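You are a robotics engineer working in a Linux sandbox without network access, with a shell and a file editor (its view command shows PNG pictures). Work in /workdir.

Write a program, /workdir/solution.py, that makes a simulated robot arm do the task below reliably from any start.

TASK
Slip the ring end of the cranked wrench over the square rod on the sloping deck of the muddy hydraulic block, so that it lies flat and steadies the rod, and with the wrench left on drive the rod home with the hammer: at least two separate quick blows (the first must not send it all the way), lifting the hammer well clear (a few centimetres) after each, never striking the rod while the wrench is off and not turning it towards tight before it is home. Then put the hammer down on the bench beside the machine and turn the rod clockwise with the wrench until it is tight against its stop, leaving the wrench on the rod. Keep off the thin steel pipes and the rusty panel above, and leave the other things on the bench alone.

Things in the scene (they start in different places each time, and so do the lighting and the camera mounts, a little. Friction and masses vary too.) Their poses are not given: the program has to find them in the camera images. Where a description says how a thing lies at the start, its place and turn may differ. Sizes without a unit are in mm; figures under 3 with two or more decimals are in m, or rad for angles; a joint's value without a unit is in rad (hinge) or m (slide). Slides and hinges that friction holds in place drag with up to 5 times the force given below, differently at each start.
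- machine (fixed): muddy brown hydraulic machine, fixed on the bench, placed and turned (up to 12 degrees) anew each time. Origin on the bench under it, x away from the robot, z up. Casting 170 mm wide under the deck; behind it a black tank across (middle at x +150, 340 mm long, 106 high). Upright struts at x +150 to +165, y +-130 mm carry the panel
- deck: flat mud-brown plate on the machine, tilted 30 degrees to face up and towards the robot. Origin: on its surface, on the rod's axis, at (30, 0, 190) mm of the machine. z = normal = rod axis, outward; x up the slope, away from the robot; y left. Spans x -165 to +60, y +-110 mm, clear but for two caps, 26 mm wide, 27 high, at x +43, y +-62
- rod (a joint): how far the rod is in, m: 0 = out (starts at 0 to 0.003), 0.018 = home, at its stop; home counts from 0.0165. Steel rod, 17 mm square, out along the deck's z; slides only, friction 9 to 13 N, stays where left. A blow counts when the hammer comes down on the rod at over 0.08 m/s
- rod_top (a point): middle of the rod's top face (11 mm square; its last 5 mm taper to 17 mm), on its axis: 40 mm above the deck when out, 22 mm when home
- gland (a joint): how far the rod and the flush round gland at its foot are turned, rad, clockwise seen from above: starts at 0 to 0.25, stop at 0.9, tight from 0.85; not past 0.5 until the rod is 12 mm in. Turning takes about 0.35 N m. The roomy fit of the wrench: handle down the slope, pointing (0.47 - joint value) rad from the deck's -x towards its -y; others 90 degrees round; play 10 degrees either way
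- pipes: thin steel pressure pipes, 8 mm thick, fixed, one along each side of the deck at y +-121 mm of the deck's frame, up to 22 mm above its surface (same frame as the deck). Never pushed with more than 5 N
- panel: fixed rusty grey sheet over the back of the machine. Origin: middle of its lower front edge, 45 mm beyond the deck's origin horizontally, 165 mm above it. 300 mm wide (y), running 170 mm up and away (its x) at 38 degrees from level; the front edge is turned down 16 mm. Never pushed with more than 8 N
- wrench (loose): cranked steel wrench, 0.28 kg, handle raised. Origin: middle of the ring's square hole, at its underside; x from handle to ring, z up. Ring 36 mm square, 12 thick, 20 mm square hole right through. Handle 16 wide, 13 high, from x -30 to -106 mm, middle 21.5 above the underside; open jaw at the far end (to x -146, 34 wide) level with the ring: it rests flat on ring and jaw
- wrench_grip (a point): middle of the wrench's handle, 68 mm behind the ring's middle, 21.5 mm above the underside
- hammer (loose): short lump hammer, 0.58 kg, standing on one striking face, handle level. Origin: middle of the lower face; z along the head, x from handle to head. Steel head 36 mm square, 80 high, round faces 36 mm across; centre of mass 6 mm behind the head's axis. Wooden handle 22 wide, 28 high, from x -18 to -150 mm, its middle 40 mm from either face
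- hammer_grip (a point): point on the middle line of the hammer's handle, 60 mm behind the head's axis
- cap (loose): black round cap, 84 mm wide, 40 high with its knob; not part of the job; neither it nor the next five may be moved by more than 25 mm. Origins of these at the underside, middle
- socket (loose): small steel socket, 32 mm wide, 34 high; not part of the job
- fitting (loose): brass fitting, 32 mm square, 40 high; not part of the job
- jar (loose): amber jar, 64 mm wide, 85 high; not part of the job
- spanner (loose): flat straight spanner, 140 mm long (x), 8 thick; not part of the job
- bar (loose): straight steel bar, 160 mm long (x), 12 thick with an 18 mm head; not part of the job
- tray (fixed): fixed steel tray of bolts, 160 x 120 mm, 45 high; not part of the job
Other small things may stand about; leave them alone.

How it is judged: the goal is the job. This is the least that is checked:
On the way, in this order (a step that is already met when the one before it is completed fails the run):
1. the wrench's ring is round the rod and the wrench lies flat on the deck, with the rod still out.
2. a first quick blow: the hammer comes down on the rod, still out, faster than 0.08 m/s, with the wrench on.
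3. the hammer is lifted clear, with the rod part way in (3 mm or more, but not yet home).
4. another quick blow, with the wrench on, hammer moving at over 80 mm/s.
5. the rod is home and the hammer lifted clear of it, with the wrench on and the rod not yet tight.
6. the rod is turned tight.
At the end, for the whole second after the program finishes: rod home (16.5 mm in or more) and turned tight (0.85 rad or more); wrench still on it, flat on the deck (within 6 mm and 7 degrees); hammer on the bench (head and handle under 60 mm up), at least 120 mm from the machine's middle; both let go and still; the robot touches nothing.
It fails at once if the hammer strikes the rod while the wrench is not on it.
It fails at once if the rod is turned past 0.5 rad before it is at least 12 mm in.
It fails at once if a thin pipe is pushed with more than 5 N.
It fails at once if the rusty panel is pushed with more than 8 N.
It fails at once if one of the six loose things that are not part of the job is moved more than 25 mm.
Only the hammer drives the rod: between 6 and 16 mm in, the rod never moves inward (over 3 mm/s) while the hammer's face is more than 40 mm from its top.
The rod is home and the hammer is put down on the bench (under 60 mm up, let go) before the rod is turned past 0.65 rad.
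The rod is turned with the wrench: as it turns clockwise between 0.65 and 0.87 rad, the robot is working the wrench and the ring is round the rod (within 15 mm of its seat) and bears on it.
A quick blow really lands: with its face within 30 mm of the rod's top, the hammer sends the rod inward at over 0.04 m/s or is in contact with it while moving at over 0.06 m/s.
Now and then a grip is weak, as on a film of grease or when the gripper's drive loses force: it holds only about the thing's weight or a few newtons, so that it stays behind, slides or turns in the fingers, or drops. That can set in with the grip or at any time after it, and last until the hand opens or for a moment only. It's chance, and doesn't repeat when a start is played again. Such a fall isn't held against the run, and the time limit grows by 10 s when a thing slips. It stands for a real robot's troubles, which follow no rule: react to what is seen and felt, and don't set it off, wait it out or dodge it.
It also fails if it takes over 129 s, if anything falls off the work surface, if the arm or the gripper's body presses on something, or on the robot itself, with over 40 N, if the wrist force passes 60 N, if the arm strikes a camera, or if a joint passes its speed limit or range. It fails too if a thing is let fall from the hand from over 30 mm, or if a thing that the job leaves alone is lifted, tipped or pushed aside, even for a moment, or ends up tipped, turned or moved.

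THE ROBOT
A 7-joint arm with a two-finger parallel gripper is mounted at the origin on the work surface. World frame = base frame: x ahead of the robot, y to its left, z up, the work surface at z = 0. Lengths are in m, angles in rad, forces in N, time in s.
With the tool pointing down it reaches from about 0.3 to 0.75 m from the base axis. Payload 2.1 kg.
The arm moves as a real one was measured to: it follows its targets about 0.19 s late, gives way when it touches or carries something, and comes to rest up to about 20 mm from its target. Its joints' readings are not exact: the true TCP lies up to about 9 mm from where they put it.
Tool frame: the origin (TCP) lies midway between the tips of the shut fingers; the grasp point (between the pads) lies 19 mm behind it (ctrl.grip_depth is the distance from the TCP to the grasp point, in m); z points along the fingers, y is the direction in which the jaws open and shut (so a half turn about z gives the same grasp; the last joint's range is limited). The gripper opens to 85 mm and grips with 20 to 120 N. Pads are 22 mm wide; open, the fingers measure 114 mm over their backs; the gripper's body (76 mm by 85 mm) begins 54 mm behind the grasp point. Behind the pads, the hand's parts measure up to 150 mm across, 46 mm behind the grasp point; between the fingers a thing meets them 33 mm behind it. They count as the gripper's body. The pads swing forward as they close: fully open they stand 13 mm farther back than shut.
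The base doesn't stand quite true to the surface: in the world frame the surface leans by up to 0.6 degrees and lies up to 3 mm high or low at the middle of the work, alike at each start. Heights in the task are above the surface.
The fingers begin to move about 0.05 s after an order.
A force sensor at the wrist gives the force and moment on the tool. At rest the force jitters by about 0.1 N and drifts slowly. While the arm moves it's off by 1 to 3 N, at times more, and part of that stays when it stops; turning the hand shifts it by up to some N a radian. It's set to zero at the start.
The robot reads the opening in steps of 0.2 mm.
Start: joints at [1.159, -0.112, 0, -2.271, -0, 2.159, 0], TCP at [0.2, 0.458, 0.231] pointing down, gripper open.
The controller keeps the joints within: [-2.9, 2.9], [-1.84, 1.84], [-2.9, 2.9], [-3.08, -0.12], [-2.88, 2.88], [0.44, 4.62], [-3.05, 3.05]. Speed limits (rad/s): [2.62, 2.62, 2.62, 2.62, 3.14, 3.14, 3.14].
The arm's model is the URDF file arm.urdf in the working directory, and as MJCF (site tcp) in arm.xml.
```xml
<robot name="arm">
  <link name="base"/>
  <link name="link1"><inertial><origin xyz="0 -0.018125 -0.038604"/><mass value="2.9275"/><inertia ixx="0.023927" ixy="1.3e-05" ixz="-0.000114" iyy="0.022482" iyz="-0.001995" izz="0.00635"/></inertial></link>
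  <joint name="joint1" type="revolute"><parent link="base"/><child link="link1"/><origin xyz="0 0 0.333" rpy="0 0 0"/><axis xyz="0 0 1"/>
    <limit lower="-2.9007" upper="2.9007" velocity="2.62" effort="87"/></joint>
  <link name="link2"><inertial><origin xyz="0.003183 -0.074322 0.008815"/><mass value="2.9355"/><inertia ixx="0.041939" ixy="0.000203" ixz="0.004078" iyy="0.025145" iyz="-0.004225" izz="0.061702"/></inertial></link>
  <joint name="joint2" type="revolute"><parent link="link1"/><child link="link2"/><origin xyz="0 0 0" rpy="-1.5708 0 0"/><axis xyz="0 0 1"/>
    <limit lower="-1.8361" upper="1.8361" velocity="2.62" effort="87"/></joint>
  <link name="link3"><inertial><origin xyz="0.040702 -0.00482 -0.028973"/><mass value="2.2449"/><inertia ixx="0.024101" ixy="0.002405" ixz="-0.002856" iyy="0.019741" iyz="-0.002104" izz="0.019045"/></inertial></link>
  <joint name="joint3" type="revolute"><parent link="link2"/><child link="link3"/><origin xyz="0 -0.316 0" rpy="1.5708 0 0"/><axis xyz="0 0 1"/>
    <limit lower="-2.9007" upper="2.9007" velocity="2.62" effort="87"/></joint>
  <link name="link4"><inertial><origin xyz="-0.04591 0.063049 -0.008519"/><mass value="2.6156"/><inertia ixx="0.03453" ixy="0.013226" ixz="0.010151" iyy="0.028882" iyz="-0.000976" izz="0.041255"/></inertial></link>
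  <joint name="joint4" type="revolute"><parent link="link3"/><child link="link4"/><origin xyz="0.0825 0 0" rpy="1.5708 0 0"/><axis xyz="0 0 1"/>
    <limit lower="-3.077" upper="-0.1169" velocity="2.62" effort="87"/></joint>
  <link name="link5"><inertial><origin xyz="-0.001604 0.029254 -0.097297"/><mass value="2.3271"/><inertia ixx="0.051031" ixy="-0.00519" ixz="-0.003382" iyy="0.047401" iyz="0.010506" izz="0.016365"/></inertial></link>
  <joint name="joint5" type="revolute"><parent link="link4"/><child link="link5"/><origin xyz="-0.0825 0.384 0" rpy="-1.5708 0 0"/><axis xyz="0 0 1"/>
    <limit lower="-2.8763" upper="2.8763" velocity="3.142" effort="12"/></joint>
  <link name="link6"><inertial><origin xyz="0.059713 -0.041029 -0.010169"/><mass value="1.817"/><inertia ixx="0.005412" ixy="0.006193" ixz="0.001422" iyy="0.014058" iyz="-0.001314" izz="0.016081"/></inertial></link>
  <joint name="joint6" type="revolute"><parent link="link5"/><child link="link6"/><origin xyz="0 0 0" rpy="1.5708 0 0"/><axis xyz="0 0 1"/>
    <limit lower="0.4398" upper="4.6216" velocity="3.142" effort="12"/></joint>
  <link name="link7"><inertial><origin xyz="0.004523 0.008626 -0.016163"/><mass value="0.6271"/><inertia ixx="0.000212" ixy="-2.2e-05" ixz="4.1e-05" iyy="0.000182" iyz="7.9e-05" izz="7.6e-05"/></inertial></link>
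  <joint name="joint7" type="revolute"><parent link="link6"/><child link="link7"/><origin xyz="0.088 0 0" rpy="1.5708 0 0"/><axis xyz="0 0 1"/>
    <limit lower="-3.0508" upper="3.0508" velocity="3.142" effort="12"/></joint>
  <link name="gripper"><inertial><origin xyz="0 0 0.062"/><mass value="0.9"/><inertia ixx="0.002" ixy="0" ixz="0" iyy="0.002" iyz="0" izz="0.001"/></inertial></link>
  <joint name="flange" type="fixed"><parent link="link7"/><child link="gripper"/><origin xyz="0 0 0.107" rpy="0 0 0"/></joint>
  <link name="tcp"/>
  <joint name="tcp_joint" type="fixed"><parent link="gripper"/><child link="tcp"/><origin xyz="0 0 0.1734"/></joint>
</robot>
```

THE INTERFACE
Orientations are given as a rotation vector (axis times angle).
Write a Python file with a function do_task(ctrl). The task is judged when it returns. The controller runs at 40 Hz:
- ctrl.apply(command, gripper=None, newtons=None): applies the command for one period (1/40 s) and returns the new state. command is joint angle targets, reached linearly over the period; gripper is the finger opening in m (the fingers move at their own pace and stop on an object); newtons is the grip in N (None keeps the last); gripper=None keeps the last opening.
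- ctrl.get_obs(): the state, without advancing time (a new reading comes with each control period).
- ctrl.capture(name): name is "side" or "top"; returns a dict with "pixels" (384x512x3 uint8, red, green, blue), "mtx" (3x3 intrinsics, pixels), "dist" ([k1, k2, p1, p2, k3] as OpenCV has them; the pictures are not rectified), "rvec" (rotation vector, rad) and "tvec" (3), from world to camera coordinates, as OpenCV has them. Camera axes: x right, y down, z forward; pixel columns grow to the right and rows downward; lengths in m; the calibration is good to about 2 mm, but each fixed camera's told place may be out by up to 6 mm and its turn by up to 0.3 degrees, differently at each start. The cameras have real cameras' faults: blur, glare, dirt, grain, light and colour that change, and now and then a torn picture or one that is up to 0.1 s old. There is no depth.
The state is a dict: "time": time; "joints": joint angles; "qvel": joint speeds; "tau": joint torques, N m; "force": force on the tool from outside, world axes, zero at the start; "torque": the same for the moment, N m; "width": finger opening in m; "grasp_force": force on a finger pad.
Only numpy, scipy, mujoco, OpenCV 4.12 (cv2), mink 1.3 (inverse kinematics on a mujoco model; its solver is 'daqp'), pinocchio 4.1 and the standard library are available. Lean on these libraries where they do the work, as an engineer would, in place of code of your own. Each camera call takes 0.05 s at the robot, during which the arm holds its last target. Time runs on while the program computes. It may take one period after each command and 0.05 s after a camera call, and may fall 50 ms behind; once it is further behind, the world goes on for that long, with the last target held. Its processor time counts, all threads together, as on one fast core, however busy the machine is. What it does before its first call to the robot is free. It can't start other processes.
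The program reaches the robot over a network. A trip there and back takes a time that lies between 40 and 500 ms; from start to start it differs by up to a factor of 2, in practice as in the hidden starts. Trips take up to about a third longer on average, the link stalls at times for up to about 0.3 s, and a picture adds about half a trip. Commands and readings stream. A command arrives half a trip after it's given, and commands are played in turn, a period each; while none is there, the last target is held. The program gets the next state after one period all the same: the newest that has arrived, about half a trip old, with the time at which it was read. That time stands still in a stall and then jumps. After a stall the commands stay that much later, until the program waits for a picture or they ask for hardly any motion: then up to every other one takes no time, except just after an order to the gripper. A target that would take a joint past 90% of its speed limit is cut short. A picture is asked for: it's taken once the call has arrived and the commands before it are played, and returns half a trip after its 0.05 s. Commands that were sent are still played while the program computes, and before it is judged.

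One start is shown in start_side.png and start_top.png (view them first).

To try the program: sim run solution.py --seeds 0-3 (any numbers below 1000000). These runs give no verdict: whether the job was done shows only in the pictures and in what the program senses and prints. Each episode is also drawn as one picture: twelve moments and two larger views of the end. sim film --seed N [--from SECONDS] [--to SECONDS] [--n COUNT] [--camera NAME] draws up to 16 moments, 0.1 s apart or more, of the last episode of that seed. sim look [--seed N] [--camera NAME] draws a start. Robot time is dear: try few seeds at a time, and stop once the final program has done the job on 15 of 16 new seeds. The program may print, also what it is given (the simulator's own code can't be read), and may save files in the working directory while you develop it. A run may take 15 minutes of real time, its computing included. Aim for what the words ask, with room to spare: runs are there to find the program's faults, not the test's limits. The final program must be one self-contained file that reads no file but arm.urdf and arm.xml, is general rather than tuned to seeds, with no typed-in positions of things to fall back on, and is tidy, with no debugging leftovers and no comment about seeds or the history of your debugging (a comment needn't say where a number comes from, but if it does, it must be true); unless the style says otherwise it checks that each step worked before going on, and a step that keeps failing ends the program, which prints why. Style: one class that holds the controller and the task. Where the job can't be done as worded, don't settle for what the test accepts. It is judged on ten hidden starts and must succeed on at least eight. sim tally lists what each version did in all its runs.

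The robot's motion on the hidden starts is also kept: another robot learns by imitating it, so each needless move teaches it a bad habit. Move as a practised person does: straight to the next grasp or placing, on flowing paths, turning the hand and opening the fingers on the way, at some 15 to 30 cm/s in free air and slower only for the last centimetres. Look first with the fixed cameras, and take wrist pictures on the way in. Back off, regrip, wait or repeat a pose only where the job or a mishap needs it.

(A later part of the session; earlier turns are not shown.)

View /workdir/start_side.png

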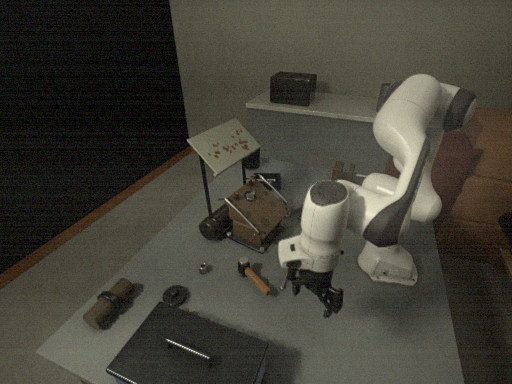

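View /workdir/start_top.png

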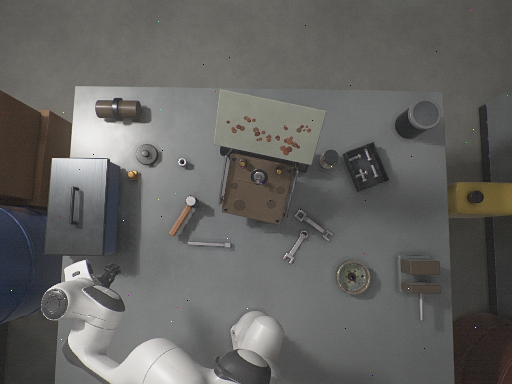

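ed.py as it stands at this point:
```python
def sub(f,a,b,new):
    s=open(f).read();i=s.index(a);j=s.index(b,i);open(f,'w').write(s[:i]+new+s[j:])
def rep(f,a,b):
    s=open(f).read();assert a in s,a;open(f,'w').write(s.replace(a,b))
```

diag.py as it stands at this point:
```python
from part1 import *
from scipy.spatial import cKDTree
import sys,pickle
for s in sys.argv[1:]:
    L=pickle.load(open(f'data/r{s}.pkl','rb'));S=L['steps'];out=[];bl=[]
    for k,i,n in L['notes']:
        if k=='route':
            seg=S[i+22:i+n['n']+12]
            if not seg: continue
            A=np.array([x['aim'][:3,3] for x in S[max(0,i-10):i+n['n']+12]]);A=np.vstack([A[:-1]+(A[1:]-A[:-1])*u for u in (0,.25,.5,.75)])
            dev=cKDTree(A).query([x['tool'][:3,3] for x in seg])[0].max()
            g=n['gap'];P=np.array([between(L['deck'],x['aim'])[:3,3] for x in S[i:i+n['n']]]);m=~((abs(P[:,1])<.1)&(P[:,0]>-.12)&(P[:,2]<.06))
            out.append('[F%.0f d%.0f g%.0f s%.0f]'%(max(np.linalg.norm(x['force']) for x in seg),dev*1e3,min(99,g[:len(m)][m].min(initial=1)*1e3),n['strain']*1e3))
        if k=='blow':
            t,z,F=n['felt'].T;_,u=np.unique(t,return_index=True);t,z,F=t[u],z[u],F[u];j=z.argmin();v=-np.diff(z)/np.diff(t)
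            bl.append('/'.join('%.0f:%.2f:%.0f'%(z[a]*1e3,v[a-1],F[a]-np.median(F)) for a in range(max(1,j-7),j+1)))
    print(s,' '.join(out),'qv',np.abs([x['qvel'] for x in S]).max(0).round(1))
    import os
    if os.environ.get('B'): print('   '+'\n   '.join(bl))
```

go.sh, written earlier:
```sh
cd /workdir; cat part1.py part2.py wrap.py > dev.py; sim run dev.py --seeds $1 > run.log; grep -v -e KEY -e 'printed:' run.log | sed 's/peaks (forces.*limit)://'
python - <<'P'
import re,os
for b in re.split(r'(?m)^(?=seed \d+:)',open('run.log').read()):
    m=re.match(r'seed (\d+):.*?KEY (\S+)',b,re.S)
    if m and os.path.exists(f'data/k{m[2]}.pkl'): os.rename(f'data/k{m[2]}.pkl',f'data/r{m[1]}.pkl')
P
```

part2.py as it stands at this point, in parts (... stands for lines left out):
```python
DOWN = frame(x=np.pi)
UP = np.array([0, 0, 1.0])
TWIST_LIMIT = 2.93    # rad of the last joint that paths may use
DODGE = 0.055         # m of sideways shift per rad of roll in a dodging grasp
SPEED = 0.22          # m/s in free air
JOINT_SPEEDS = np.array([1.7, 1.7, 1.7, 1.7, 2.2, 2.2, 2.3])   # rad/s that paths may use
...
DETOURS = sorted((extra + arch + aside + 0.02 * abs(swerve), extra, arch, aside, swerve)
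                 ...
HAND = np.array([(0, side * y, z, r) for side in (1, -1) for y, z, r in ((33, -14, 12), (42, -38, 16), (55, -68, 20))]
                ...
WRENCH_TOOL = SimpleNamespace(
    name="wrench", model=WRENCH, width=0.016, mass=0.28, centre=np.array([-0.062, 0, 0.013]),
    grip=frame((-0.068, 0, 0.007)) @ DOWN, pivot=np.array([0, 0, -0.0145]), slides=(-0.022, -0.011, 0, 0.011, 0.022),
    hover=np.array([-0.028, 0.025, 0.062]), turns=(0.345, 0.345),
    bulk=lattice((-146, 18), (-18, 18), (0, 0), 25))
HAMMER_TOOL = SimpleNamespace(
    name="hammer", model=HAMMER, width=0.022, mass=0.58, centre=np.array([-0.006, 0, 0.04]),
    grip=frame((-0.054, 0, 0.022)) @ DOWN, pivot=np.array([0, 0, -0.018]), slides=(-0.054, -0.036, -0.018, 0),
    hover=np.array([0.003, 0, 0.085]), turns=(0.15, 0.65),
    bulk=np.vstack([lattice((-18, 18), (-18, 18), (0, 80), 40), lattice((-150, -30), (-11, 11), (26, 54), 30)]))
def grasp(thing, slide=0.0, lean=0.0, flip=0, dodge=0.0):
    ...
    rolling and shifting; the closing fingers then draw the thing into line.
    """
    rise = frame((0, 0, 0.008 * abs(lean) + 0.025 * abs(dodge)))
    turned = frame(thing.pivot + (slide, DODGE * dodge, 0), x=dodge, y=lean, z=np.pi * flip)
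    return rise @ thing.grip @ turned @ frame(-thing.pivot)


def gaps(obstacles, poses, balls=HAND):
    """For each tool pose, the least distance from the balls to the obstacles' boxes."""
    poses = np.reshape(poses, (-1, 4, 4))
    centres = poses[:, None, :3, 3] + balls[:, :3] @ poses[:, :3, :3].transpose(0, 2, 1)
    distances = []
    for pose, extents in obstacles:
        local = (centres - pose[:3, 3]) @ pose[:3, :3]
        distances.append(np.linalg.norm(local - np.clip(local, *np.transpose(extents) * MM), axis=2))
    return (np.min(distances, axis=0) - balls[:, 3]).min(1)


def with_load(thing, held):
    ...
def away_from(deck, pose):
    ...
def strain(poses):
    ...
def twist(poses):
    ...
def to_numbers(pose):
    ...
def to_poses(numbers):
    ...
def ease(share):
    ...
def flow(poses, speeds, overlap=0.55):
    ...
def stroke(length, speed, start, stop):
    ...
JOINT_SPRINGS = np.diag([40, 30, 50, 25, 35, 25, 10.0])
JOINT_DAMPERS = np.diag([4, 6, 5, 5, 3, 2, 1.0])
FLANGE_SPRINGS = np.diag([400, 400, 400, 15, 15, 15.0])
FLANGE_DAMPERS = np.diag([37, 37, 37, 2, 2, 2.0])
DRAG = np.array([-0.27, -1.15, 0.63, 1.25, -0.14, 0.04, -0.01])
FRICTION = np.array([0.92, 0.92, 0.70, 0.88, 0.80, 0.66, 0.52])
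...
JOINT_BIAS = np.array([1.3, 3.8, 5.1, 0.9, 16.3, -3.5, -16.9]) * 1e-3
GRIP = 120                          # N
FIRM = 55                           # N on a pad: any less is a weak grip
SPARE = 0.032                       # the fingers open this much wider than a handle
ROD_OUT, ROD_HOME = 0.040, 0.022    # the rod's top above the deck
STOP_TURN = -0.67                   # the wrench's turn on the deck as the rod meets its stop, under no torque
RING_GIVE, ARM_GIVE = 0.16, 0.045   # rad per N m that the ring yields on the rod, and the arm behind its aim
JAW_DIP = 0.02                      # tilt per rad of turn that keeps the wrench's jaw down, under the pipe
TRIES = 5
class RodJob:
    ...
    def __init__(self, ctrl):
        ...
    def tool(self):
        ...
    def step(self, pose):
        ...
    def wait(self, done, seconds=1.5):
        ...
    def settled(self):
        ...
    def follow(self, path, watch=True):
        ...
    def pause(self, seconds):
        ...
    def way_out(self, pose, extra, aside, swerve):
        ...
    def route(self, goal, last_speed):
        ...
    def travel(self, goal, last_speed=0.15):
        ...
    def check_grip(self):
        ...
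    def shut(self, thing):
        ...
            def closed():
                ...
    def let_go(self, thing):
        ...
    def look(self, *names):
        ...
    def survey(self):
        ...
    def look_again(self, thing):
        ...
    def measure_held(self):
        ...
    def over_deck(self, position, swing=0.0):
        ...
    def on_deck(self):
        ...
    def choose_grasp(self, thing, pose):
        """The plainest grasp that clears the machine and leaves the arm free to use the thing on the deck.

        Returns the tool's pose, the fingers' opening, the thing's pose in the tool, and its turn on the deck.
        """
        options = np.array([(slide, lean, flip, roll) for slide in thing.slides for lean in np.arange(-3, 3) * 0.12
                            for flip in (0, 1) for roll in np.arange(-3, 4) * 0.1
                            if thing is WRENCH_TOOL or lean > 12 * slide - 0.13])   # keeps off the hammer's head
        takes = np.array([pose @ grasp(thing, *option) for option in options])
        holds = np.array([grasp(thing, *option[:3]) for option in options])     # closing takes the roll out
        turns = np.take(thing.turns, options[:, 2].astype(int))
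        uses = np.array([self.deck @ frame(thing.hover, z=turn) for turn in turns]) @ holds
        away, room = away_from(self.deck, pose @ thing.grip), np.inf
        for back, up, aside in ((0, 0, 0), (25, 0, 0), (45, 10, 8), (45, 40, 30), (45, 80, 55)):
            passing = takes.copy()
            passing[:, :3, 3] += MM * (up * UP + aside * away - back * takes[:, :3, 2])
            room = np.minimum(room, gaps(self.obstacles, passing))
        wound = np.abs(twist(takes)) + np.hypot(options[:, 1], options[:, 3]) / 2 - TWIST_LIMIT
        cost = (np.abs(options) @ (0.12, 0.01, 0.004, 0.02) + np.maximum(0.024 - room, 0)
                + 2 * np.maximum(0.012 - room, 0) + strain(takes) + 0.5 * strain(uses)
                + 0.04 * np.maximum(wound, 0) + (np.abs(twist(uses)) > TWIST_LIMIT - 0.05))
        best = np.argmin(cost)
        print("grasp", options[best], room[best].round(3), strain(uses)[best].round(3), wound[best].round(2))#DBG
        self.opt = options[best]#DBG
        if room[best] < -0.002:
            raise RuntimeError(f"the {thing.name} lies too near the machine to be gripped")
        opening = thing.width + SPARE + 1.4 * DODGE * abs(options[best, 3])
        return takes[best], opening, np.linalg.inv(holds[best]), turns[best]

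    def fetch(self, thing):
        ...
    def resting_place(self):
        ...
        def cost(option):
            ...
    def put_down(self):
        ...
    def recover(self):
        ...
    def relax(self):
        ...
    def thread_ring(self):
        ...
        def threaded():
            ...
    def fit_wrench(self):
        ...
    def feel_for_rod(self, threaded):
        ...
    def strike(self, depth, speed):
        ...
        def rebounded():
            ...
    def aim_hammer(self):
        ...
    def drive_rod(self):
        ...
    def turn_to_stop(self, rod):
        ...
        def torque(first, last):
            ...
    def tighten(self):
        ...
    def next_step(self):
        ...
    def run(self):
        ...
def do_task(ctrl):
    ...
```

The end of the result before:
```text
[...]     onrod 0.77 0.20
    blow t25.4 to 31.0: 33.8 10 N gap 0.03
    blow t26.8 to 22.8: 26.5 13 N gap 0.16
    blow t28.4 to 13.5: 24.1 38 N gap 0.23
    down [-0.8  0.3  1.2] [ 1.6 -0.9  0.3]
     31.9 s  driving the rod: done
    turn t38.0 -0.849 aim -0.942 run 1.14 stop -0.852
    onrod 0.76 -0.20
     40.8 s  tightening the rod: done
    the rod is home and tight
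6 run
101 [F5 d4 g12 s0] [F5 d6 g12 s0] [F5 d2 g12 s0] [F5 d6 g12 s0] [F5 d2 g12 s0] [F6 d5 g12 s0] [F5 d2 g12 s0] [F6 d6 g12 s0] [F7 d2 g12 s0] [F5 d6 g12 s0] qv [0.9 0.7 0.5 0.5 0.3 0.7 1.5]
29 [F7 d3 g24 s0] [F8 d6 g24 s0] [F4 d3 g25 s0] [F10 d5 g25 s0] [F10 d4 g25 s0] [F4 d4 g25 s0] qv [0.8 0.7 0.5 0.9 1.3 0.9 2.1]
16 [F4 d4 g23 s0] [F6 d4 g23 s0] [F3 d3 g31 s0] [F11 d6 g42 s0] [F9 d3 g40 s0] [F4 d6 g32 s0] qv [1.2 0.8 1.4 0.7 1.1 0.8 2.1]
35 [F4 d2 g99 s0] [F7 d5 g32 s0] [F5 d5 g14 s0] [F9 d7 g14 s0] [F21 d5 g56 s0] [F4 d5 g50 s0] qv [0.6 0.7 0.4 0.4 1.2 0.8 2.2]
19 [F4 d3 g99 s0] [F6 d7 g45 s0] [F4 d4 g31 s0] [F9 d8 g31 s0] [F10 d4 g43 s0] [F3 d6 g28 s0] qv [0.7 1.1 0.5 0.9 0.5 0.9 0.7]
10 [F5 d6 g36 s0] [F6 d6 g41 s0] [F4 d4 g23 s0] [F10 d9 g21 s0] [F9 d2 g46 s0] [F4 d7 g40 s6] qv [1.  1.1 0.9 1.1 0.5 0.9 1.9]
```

```bash
cd /workdir && ls -t pics | head; sim film --seed 101 --from 4 --to 13 --n 12 --camera side; cat t9.py | head -40
```

```text
film_118_101.png
film_118_35.png
film_118_29.png
film_118_19.png
film_118_16.png
film_118_10.png
film_112_115.png
film_112_114.png
film_112_113.png
film_112_112.png
picture: /workdir/pics/part_1_101.png
exec(open('part1.py').read()+open('part2.py').read())
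import pickle,sys
rows=[]
for s in sys.argv[1:]:
    L=pickle.load(open(f'data/r{s}.pkl','rb'));row=[]
    _,i,n=[x for x in L['notes'] if x[0]=='tight'][0]
    for name,sh in [(k,[x[2] for x in L['shots'] if x[1]==i and x[0]==k][0]) for k in ('top','side')]+[('top',L['shots'][0][2])]:
        v=make_view([sh],L['shifts'][name]);X,Y=np.meshgrid(np.arange(-.24,.06,.0005),np.arange(.2,-.25,-.0005))
        uv=project(v,carry(L['deck'],np.dstack([X,Y,0*X+.012]))).astype(np.float32).reshape(*X.shape,2);im=cv2.remap(v.rgb,uv,None,cv2.INTER_CUBIC)[...,::-1];im=(im*110/im.mean()).clip(0,255).astype(np.uint8).copy()
        for a in (.6,.75,.9): cv2.circle(im,(int(480-300*np.cos(a)),int(400-300*np.sin(a))),3,(0,0,255),-1)
        row.append(im)
    rows.append(np.hstack(row))
cv2.imwrite('a.png',np.vstack(rows))
for s,k in ((29,0),(35,2),(35,3),(2,3),(1,4),(10,4)):
    L=pickle.load(open(f'data/r{s}.pkl','rb'));_,i,n=[x for x in L['notes'] if x[0]=='route'][k];P=np.vstack(machine_parts(L['deck'],10));K=cKDTree(P)
    g=n['gap'].copy();g[:10*(k==2)]=1;st=L['steps'][i+g.argmin()];B=HAND if k in(0,2) else np.vstack([HAND,np.pad(carry(st['held'],HAMMER_TOOL.bulk),((0,0),(0,1)))])
    d,j=K.query(carry(st['aim'],B[:,:3]));b=(d-B[:,3]).argmin();print(s,k,st['aim'][:3,3].round(3),B[b].round(3),carry(np.linalg.inv(L['deck']),P[j[b]]).round(3),g.min())
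```

View /workdir/pics/part_1_101.png

```bash
cd /workdir && cat > hv.py <<'P'
exec(open('part1.py').read()+open('part2.py').read())
import pickle,sys
rows=[]
for a in sys.argv[1:]:
    s,k=a.split(':');L=pickle.load(open(f'data/r{s}.pkl','rb'));row=[]
    _,i,n=[x for x in L['notes'] if x[0]=='hover'][int(k)]
    T=WRENCH_TOOL if n['name']=='wrench' else HAMMER_TOOL
    for name in ('top','side'):
        sh=[x[2] for x in L['shots'] if x[1]==i and x[0]==name][0]
        v=make_view([sh],L['shifts'][name]);P=project(v,carry(n['tool']@n['held'],T.model.points));c=(P.mean(0)-50).astype(int)
        im=cv2.resize(v.rgb[c[1]:c[1]+100,c[0]:c[0]+100,::-1],None,fx=5,fy=5,interpolation=cv2.INTER_CUBIC);im=(im*110/im.mean()).clip(0,255).astype(np.uint8)
        row.append(im.copy())
        for p in P: cv2.circle(im,tuple(((p-c+.5)*5).astype(int)),1,(0,0,255),-1)
        row.append(im)
    rows.append(np.hstack(row)); print(L['steps'][i-1]['width'])
cv2.imwrite('a.png',np.vstack(rows))
P
python hv.py 101:0 101:2 16:0
```

View /workdir/a.png

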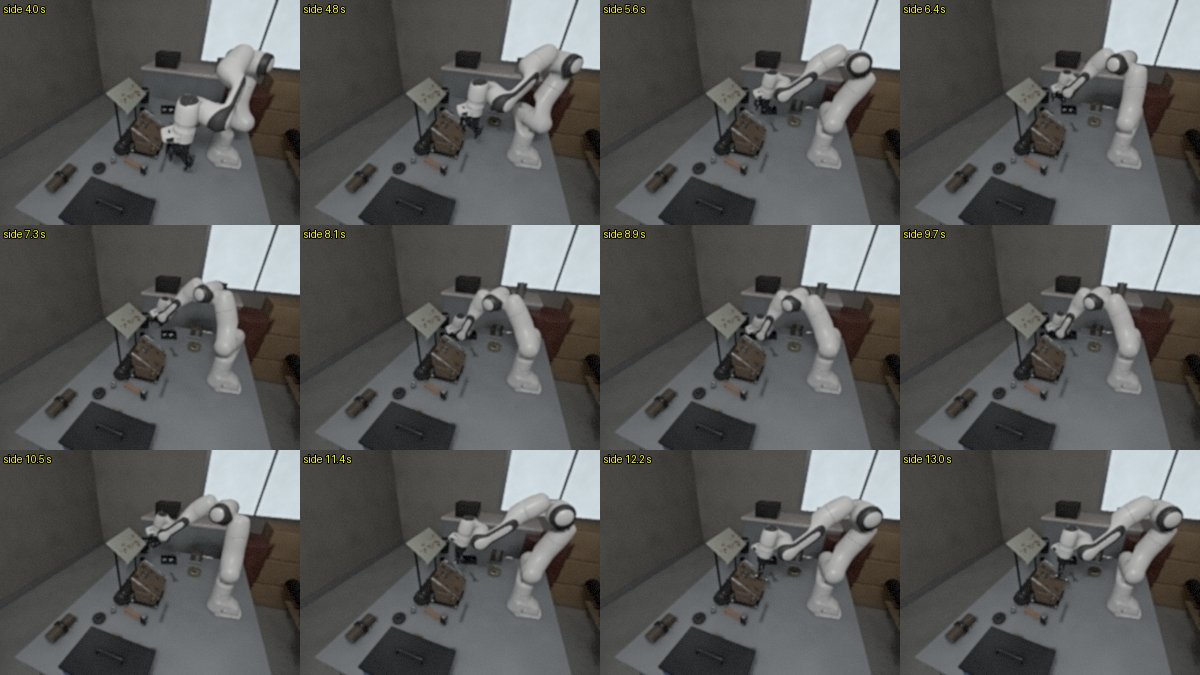

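```text
0.012654
0.013764
0.012876
```

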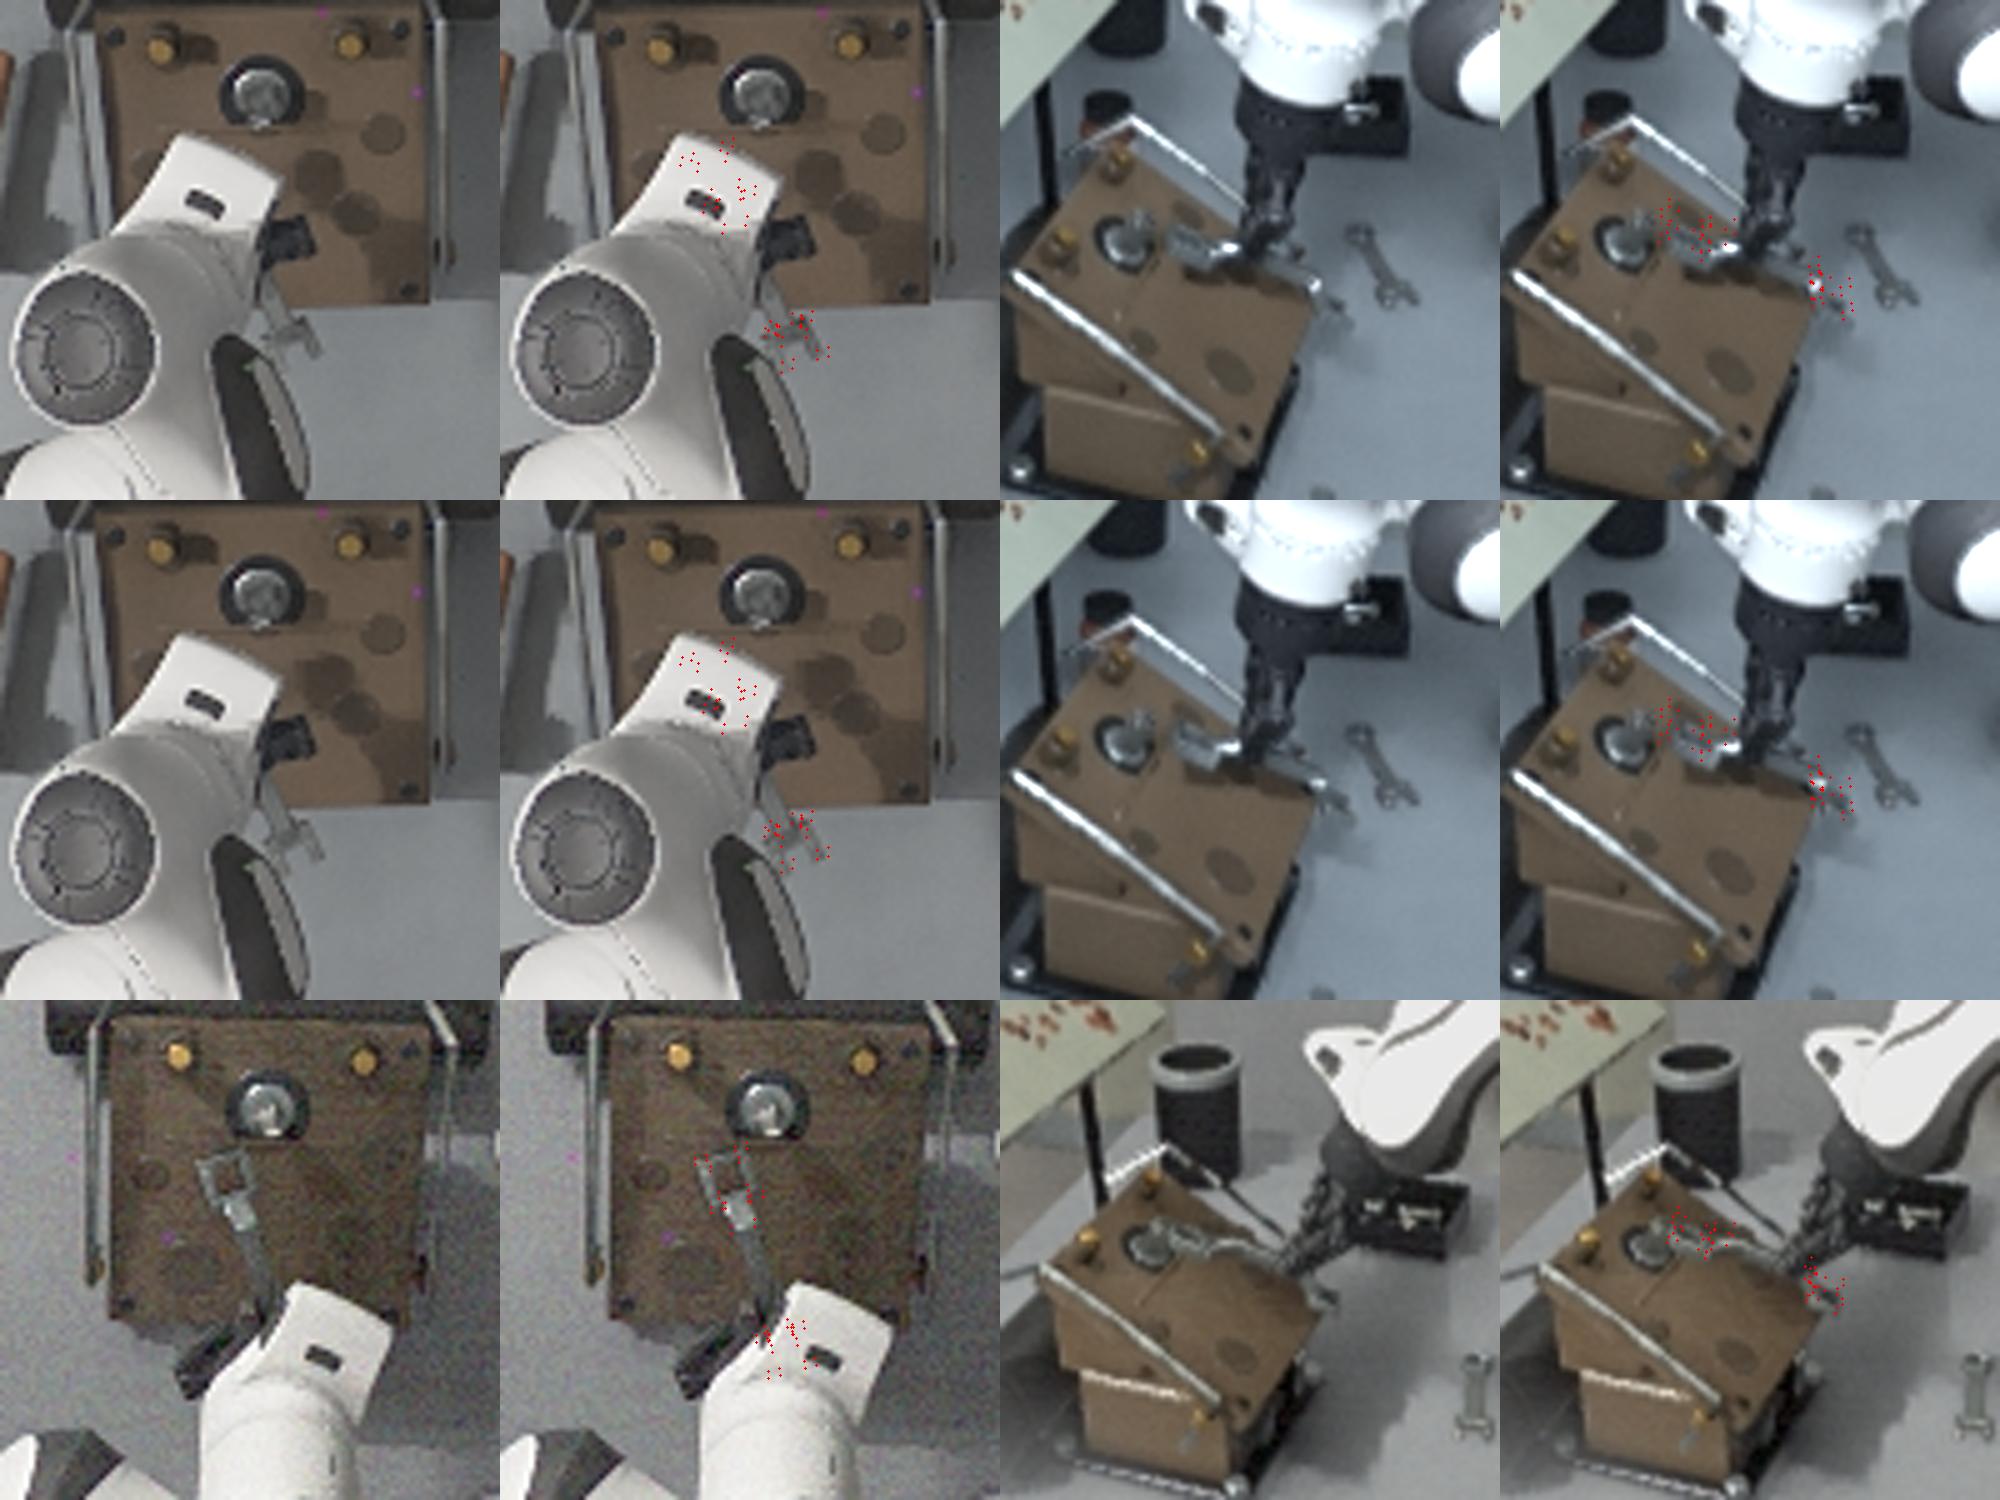

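```bash
cd /workdir && cat > hv2.py <<'P'
exec(open('part1.py').read()+open('part2.py').read())
import pickle,sys,glob
for s in sys.argv[1:]:
    L=pickle.load(open(f'data/r{s}.pkl','rb'))
    E={k:make_view([x[2] for x in L['shots'] if x[1]==0 and x[0]==k],L['shifts'][k]) for k in('top','side')};opt=None
    for k,i,n in L['notes']:
        if k=='grasp': opt=n.get('opt')
        if k!='hover' or n['name']!='wrench' or opt is None: continue
        T=WRENCH_TOOL
        V=[make_view([[x[2] for x in L['shots'] if x[1]==i and x[0]==c][0]],L['shifts'][c],E[c]) for c in('top','side')]
        held=n['held']@frame((0,0,-0.035*abs(opt[3])*(s in('101','29','16'))))
        o=[]
        for P in([0],[-.15,0,.15]):
            r=find_held(V,n['tool'],held,T,P);o.append('%s p%.2f q%.2f s%.0f'%((r.shift@n['tool'][:3,:3]*1e3).round(1),r.pitch,r.quality,r.score))
        ring=project(V[0],carry(n['tool']@held,lattice((-18,18),(-18,18),(12,12),9))).round().astype(int)
        print(s,np.round(opt,3),'hid %.1f'%cover(V[0],hand_parts(n['tool']))[ring[:,1],ring[:,0]].mean(),' | '.join(o))
P
python hv2.py 101 29 16 35 19 10 100 $(seq 102 115)
```

```text
101 [ 0.022 -0.36   0.    -0.3  ] hid 1.0 [-11.6 -16.9 -11.8] p0.00 q0.33 s133 | [ -9.6 -16.4 -10.6] p-0.04 q0.34 s133
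101 [ 0.022 -0.36   0.    -0.3  ] hid 1.0 [-10.2 -17.3 -12.6] p0.00 q0.32 s133 | [ -9.7 -15.6 -10.2] p-0.05 q0.33 s133
101 [ 0.022 -0.36   0.    -0.3  ] hid 1.0 [-14.6 -16.2 -14.9] p0.00 q0.39 s123 | [-13.1 -15.7 -13.2] p-0.06 q0.43 s127
101 [ 0.022 -0.36   0.    -0.3  ] hid 1.0 [-14.9 -16.3 -14.2] p0.00 q0.40 s123 | [-12.1 -15.4 -13.9] p-0.05 q0.43 s127
101 [ 0.022 -0.36   0.    -0.3  ] hid 1.0 [-15.1 -15.6 -15.2] p0.00 q0.39 s124 | [-12.  -14.9 -14.1] p-0.06 q0.43 s126
101 [ 0.022 -0.36   0.    -0.3  ] hid 1.0 [-15.1 -16.3 -14.3] p0.00 q0.39 s124 | [-13.1 -15.5 -13.4] p-0.05 q0.43 s125
101 [ 0.022 -0.36   0.    -0.3  ] hid 1.0 [-16.1 -16.3 -14.2] p0.00 q0.39 s121 | [-12.8 -15.3 -14.8] p-0.04 q0.40 s121
101 [ 0.022 -0.36   0.    -0.3  ] hid 1.0 [-14.8 -16.1 -14.9] p0.00 q0.39 s121 | [-13.7 -15.8 -14.3] p-0.03 q0.40 s121
101 [ 0.022 -0.36   0.    -0.3  ] hid 1.0 [-14.  -15.6 -14.3] p0.00 q0.36 s112 | [-13.5 -15.4 -14.1] p-0.03 q0.38 s112
101 [ 0.022 -0.36   0.    -0.3  ] hid 1.0 [-14.  -16.4 -15.2] p0.00 q0.36 s112 | [-13.3 -15.4 -13.8] p-0.04 q0.38 s112
29 [ 0.   0.   0.  -0.3] hid 0.0 [-1.6 -7.9 -2.8] p0.00 q0.81 s419 | [-1.2 -7.9 -3.8] p-0.02 q0.81 s419
16 [-0.022  0.     0.    -0.3  ] hid 0.0 [-2.6 -0.8  0.7] p0.00 q0.73 s315 | [-2.6 -0.8  0.7] p0.00 q0.73 s315
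35 [0. 0. 0. 0.] hid 0.0 [ 4.3  0.2 -0. ] p0.00 q0.91 s374 | [4.2 0.3 0.8] p0.02 q0.92 s374
19 [ 0.   -0.24  0.    0.  ] hid 0.0 [ 0.7 -4.8 -0.2] p0.00 q0.58 s307 | [ 0.7 -4.6  0.8] p0.02 q0.59 s307
10 [ 0.   -0.12  0.    0.  ] hid 0.0 [-4.4 -2.4 -0.2] p0.00 q0.82 s370 | [-4.4 -2.3  0.9] p0.02 q0.83 s370
100 [0. 0. 0. 0.] hid 0.0 [ 2.2 -2.  -8. ] p0.00 q0.77 s293 | [ 2.2 -1.9 -7.6] p0.01 q0.76 s293
102 [0. 0. 0. 0.] hid 0.0 [ 2.1 -2.9  0.4] p0.00 q0.80 s354 | [ 1.5 -2.7  1.1] p0.00 q0.80 s354
103 [ 0.   -0.24  0.    0.  ] hid 0.3 [ 2.4 -9.8 -3. ] p0.00 q0.61 s233 | [  2.1 -10.  -12.7] p-0.15 q0.52 s238
104 [0. 0. 0. 0.] hid 0.0 [-3.7 -4.5 -3. ] p0.00 q0.83 s360 | [-3.6 -4.6 -2.2] p0.02 q0.83 s360
105 [ 0.   -0.36  1.    0.  ] hid 0.0 [7.3 2.9 4.1] p0.00 q0.51 s311 | [6.5 2.8 4. ] p-0.01 q0.52 s311
106 [0. 0. 0. 0.] hid 0.0 [ 0.4 -2.2 -2.5] p0.00 q0.82 s378 | [-0.1 -2.2  1.2] p0.06 q0.82 s393
107 [0. 0. 0. 0.] hid 0.0 [-4.  -3.9 -1.5] p0.00 q0.78 s348 | [-4.  -3.8 -2.2] p-0.02 q0.78 s348
108 [0. 0. 0. 0.] hid 0.0 [-3.6 -1.9 -1.8] p0.00 q0.88 s341 | [-4.2 -1.8 -0.3] p0.01 q0.90 s360
109 [0. 0. 0. 0.] hid 0.0 [-1.1 -1.4 -0.8] p0.00 q0.85 s426 | [-1.  -1.6 -0.5] p0.01 q0.85 s426
110 [0. 0. 0. 0.] hid 0.0 [-3.9 -2.9 -3.7] p0.00 q0.82 s419 | [-4.2 -2.8 -3.2] p0.01 q0.82 s419
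111 [0. 0. 0. 0.] hid 0.0 [-5.4 -4.5 -2.7] p0.00 q0.90 s352 | [-6.1 -4.6  2.6] p0.08 q0.88 s358
112 [0. 0. 0. 0.] hid 0.0 [-1.7 -4.4  0.6] p0.00 q0.81 s379 | [-1.9 -4.2  0.9] p0.01 q0.82 s379
113 [0. 0. 0. 0.] hid 0.0 [-7.  -3.7 -0.6] p0.00 q0.83 s366 | [-6.8 -4.1 -0.6] p0.01 q0.83 s366
114 [ 0.012 -0.36   1.     0.1  ] hid 0.4 [-4.7 -0.1  0. ] p0.00 q0.73 s296 | [-4.3  0.1  1.5] p-0.03 q0.73 s296
115 [0. 0. 0. 0.] hid 0.0 [ 1.6 -3.6  0.5] p0.00 q0.75 s270 | [ 1.6 -3.4  0.7] p0.01 q0.75 s270
```

```bash
cd /workdir && python - <<'P'
from ed import *
f='part2.py'
rep(f,'''def gaps(obstacles, poses, balls=HAND):
    """For each tool pose, the least distance from the balls to the obstacles' boxes."""
    poses = np.reshape(poses, (-1, 4, 4))
    centres = poses[:, None, :3, 3] + balls[:, :3] @ poses[:, :3, :3].transpose(0, 2, 1)
    distances = []
''','''def ball_centres(poses, balls):
    poses = np.reshape(poses, (-1, 4, 4))
    return poses[:, None, :3, 3] + balls[:, :3] @ poses[:, :3, :3].transpose(0, 2, 1)


def sight_gaps(eye, point, poses):
    """For each tool pose, the least distance from the hand to a camera's line of sight to the point."""
    ray = (eye - point) / np.linalg.norm(eye - point)
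    return (np.linalg.norm(np.cross(ball_centres(poses, HAND) - point, ray), axis=2) - HAND[:, 3]).min(1)


def gaps(obstacles, poses, balls=HAND):
    """For each tool pose, the least distance from the balls to the obstacles' boxes."""
    centres = ball_centres(poses, balls)
    distances = []
''')
rep(f,'''        holds = np.array([grasp(thing, *option[:3]) for option in options])     # closing takes the roll out
''','''        # Closing takes the roll out, and leaves the handle nearer the fingertips.
        holds = np.array([frame(0.035 * abs(option[3]) * UP) @ grasp(thing, *option[:3]) for option in options])
''')
rep(f,'''        cost = (np.abs(options) @ (0.12, 0.01, 0.004, 0.02) + np.maximum(0.024 - room, 0)
''','''        in_view = sight_gaps(self.empty["top"].eye, carry(self.deck, thing.hover), uses)
        cost = (np.abs(options) @ (0.12, 0.01, 0.004, 0.02) + np.maximum(0.024 - room, 0)
                + (thing is WRENCH_TOOL) * 2 * np.maximum(-0.005 - in_view, 0)
''')
rep(f,"wound[best].round(2))#DBG","wound[best].round(2), 'view', in_view[best].round(3))#DBG")
P
cat > gp.py <<'P'
exec(open('part1.py').read()+open('part2.py').read())
import pickle,sys,io,contextlib
def NOTE(*a):pass
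class C:
    def __init__(s,L): s.L=L;s.k=0
    def get_obs(s): return s.L['steps'][0]
    def capture(s,n): s.k+=1;return s.L['shots'][s.k-1][2]
for s in sys.argv[1:]:
    L=pickle.load(open(f'data/r{s}.pkl','rb'));j=RodJob(C(L))
    with contextlib.redirect_stdout(io.StringIO()): j.survey()
    o=[n for k,i,n in L['notes'] if k=='grasp'][0].get('opt');h=[n for k,i,n in L['notes'] if k=='hover'][0]
    print(s,'was',np.round(o,3),sight_gaps(j.empty['top'].eye,carry(j.deck,WRENCH_TOOL.hover),h['tool']).round(3),end=' ')
    j.choose_grasp(WRENCH_TOOL,j.places['wrench'])
P
python gp.py 101 29 16 35 19 10 100 103 105 114 36
```

```text
101 was [ 0.022 -0.36   0.    -0.3  ] [-0.024] grasp [ 0.022 -0.12   0.    -0.3  ] 0.011 0.0 -0.66 view 0.025
29 was [ 0.   0.   0.  -0.3] [0.051] grasp [ 0.   0.   0.  -0.3] 0.024 0.0 -0.09 view 0.054
16 was [-0.022  0.     0.    -0.3  ] [0.075] grasp [-0.022  0.     0.    -0.3  ] 0.024 0.0 0.03 view 0.079
35 was [0. 0. 0. 0.] [0.055] grasp [0. 0. 0. 0.] 0.182 0.0 -0.55 view 0.055
19 was [ 0.   -0.24  0.    0.  ] [0.031] grasp [ 0.   -0.24  0.    0.  ] 0.177 0.0 -2.32 view 0.03
10 was [ 0.   -0.12  0.    0.  ] [0.047] grasp [ 0.   -0.12  0.    0.  ] 0.1 0.0 -0.47 view 0.048
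100 was [0. 0. 0. 0.] [0.058] grasp [0. 0. 0. 0.] 0.168 0.0 -2.59 view 0.058
103 was [ 0.   -0.24  0.    0.  ] [0.02] grasp [ 0.   -0.24  0.    0.  ] 0.066 0.0 -2.22 view 0.019
105 was [ 0.   -0.36  1.    0.  ] [0.033] grasp [ 0.   -0.36  1.    0.  ] 0.05 0.0 -2.62 view 0.033
114 was [ 0.012 -0.36   1.     0.1  ] [0.011] grasp [0.  0.  1.  0.3] 0.024 0.0 -2.53 view 0.06
36 was [0. 0. 1. 0.] [0.054] grasp [0. 0. 1. 0.] 0.124 0.0 -2.87 view 0.054
```

```bash
cd /workdir && python - <<'P'
from ed import *
rep('part2.py',"(thing is WRENCH_TOOL) * 2 * np.maximum(-0.005 - in_view, 0)","(thing is WRENCH_TOOL) * np.maximum(0.005 - in_view, 0)")
rep('part2.py',"The plainest grasp that clears the machine and leaves the arm free to use the thing on the deck.","The plainest grasp that clears the machine, leaves the arm free on the deck and the ring in view.")
P
bash go.sh 101,16,35,114 | grep -v -e '^ *[HWJD] ' ; python diag.py 101 16 35 114
```

```text
seed 101: ran (44.43 s, 1.21 s of it while the program computed)
   {'wrist_N': 24.69, 'joint_speed': 0.66}
    deck [0.52 0.09] offset [ 1.4 -3.3  0. ]
      0.0 s  surveying the bench: done
    grasp [ 0.022 -0.12   0.    -0.3  ] 0.011 0.0 -0.66 view 0.025
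    wrench t12.7 [-5.9 -5.7 -1.5] p 0.00 q 0.68 s 209 [-0.3  0.   1.5] 0
    seat [ 3.1 -0.7  7.1] [-1.7 -0.1  6.5]
     16.9 s  fitting the wrench: done
    grasp [0. 0. 0. 0.] 0.042 0.0 -0.55 view 0.055
    hammer t24.4 [-2.4 -1.8 -4.4] p 0.00 q 0.69 s 469 [-0.2 -0.2  2.3] 0
    onrod 0.77 0.25
    blow t26.1 to 31.0: 35.8 9 N gap 0.11
    blow t27.4 to 24.8: 29.3 9 N gap 0.03
    blow t29.1 to 16.3: 25.5 39 N gap 0.07
    down [-0.9 -1.3  1.3] [ 0.4  0.6 -0.7]
     32.9 s  driving the rod: done
    turn t40.3 -0.864 aim -0.946 run 0.95 stop -0.822
    onrod 0.79 -0.20
     42.9 s  tightening the rod: done
    the rod is home and tight
seed 16: ran (40.86 s, 1.27 s of it while the program computed)
   {'wrist_N': 24.02, 'joint_speed': 0.68}
    deck [ 0.64 -0.09] offset [ 1.8 -3.1 -0. ]
      0.0 s  surveying the bench: done
    grasp [-0.022  0.     0.    -0.3  ] 0.023 0.0 0.04 view 0.079
    wrench t12.0 [-2.5 -1.   2.1] p 0.00 q 0.72 s 325 [ 0.6  1.2 -0.8] 0
    seat [ 0.4 -2.8  8.4] [-5.6 -0.6  6.7]
     15.7 s  fitting the wrench: done
    grasp [0. 0. 0. 0.] 0.117 0.0 -1.47 view 0.046
    hammer t22.9 [-3.3 -1.3 -5. ] p 0.00 q 0.77 s 355 [-0.7  0.2 -1.3] 0
    onrod 0.70 0.30
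    blow t24.7 to 31.0: 33.7 11 N gap 0.03
    blow t26.0 to 22.7: 26.7 9 N gap 0.10
    blow t27.4 to 13.7: 23.5 34 N gap 0.04
    down [-1.4  0.6  1.6] [ 2.1  0.8 -0.3]
     30.8 s  driving the rod: done
    turn t36.7 -0.762 aim -0.818 run 0.56 stop -0.760
    onrod 0.75 -0.20
     39.3 s  tightening the rod: done
    the rod is home and tight
seed 35: ran (39.44 s, 1.15 s of it while the program computed)
   {'wrist_N': 23.43, 'joint_speed': 0.68}
    deck [ 0.67 -0.03] offset [-5.4  4.2  0. ]
      0.0 s  surveying the bench: done
    grasp [0. 0. 0. 0.] 0.184 0.0 -0.56 view 0.055
    wrench t10.2 [4.  0.3 0.6] p 0.00 q 0.91 s 377 [-0.9  0.6 -0. ] 0
    seat [2.2 1.2 1.5] [-4.1  2.   8.3]
     14.1 s  fitting the wrench: done
    grasp [ 0.   -0.12  0.    0.3 ] 0.014 0.0 -1.97 view 0.039
    hammer t20.5 [ 0.6  0.5 -0.9] p 0.00 q 0.80 s 435 [ 0.5  0.2 -2.3] 0
    onrod 0.74 0.15
    blow t22.2 to 31.0: 31.7 12 N gap 0.03
    blow t23.6 to 20.7: 23.3 9 N gap 0.03
    blow t25.0 to 10.3: 17.6 34 N gap 0.04
    down [-0.9 -1.1  1.5] [ 1.2  1.2 -0.9]
     28.6 s  driving the rod: done
    turn t35.2 -0.870 aim -0.945 run 1.07 stop -0.840
    onrod 0.79 -0.20
     37.9 s  tightening the rod: done
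    the rod is home and tight
seed 114: ran (78.34 s, 2.17 s of it while the program computed)
   {'wrist_N': 9.14, 'joint_speed': 0.65}
    deck [0.61 0.08] offset [-2.4 -5.4  0. ]
      0.0 s  surveying the bench: done
    grasp [0.  0.  1.  0.3] 0.024 0.0 -2.53 view 0.06
    wrench t9.7 [-4.7  0.1 -6. ] p 0.00 q 0.74 s 373 [-1.  -0.7 -1.3] 0
    seat [1.4 3.7 5.7] [-3.9  1.7  6.4]
     13.7 s  fitting the wrench: done
    grasp [0. 0. 0. 0.] 0.2 0.0 -2.4 view 0.049
    hammer t22.0 [-1.1  0.2 -1.7] p 0.00 q 0.74 s 372 [-0.4  0.   0.1] 0
    onrod 0.37 0.20
     22.0 s  driving the rod: the wrench is not on the rod
    down [-1.1  0.4  1.2] [ 2.  -1.5  0.3]
    onrod 0.70 0.20
     28.7 s  finding the wrench: done
    grasp [0. 0. 0. 0.] 0.2 0.0 -2.4 view 0.049
    hammer t35.9 [-0.7  0.2 -2.5] p 0.00 q 0.73 s 371 [-0.4  0.1  0.1] 0
    onrod 0.38 0.20
     35.9 s  driving the rod: the wrench is not on the rod
    down [-1.3  0.1  1.1] [ 1.9 -1.5  0.2]
    onrod 0.69 0.20
     42.5 s  finding the wrench: done
    grasp [0. 0. 0. 0.] 0.2 0.0 -2.4 view 0.049
    hammer t49.4 [-1.1 -0.  -2.1] p 0.00 q 0.77 s 366 [-0.3  0.1  0.1] 0
    onrod 0.37 0.20
     49.4 s  driving the rod: the wrench is not on the rod
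    down [-1.   0.   1.1] [ 1.9 -1.5  0.1]
    onrod 0.68 0.20
     56.0 s  finding the wrench: done
    grasp [0. 0. 0. 0.] 0.2 0.0 -2.4 view 0.049
    hammer t63.0 [-1.4 -0.8 -2.4] p 0.00 q 0.77 s 369 [-0.3  0.1  0.1] 0
    onrod 0.38 0.20
     63.0 s  driving the rod: the wrench is not on the rod
    down [-1.1  0.3  1.1] [ 1.9 -1.5  0.2]
    onrod 0.70 0.20
     69.6 s  finding the wrench: done
    grasp [0. 0. 0. 0.] 0.2 0.0 -2.4 view 0.049
    hammer t76.6 [-1.2 -0.1 -3.2] p 0.00 q 0.72 s 369 [-0.3  0.1  0.1] 0
    onrod 0.37 0.20
     76.6 s  driving the rod: the wrench is not on the rod
    giving up: driving the rod keeps failing
4 run
101 [F5 d3 g11 s0] [F5 d5 g11 s0] [F4 d3 g32 s0] [F9 d8 g25 s0] [F7 d4 g22 s0] [F4 d5 g33 s7] qv [0.9 1.  0.8 1.  0.5 0.8 2.1]
16 [F4 d4 g23 s0] [F5 d5 g23 s0] [F3 d3 g31 s0] [F10 d6 g42 s0] [F9 d3 g41 s0] [F5 d6 g32 s0] qv [1.2 0.8 1.3 0.7 1.2 0.8 2.1]
35 [F4 d2 g99 s0] [F7 d5 g32 s0] [F4 d4 g14 s0] [F9 d7 g14 s0] [F10 d3 g56 s0] [F4 d5 g50 s0] qv [0.6 0.7 0.4 0.4 1.1 0.8 2.2]
114 [F4 d3 g24 s0] [F7 d6 g24 s0] [F4 d2 g56 s0] [F10 d6 g47 s0] [F9 d1 g49 s0] [F4 d5 g99 s0] [F3 d3 g99 s0] [F9 d6 g47 s0] [F8 d2 g50 s0] [F4 d5 g99 s0] [F6 d1 g99 s0] [F8 d5 g47 s0] [F7 d2 g49 s0] [F5 d5 g99 s0] [F5 d1 g99 s0] [F9 d6 g47 s0] [F8 d4 g50 s0] [F4 d5 g99 s0] [F4 d5 g99 s0] [F9 d5 g47 s0] qv [0.8 0.7 0.4 0.5 0.5 0.8 2.1]
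```

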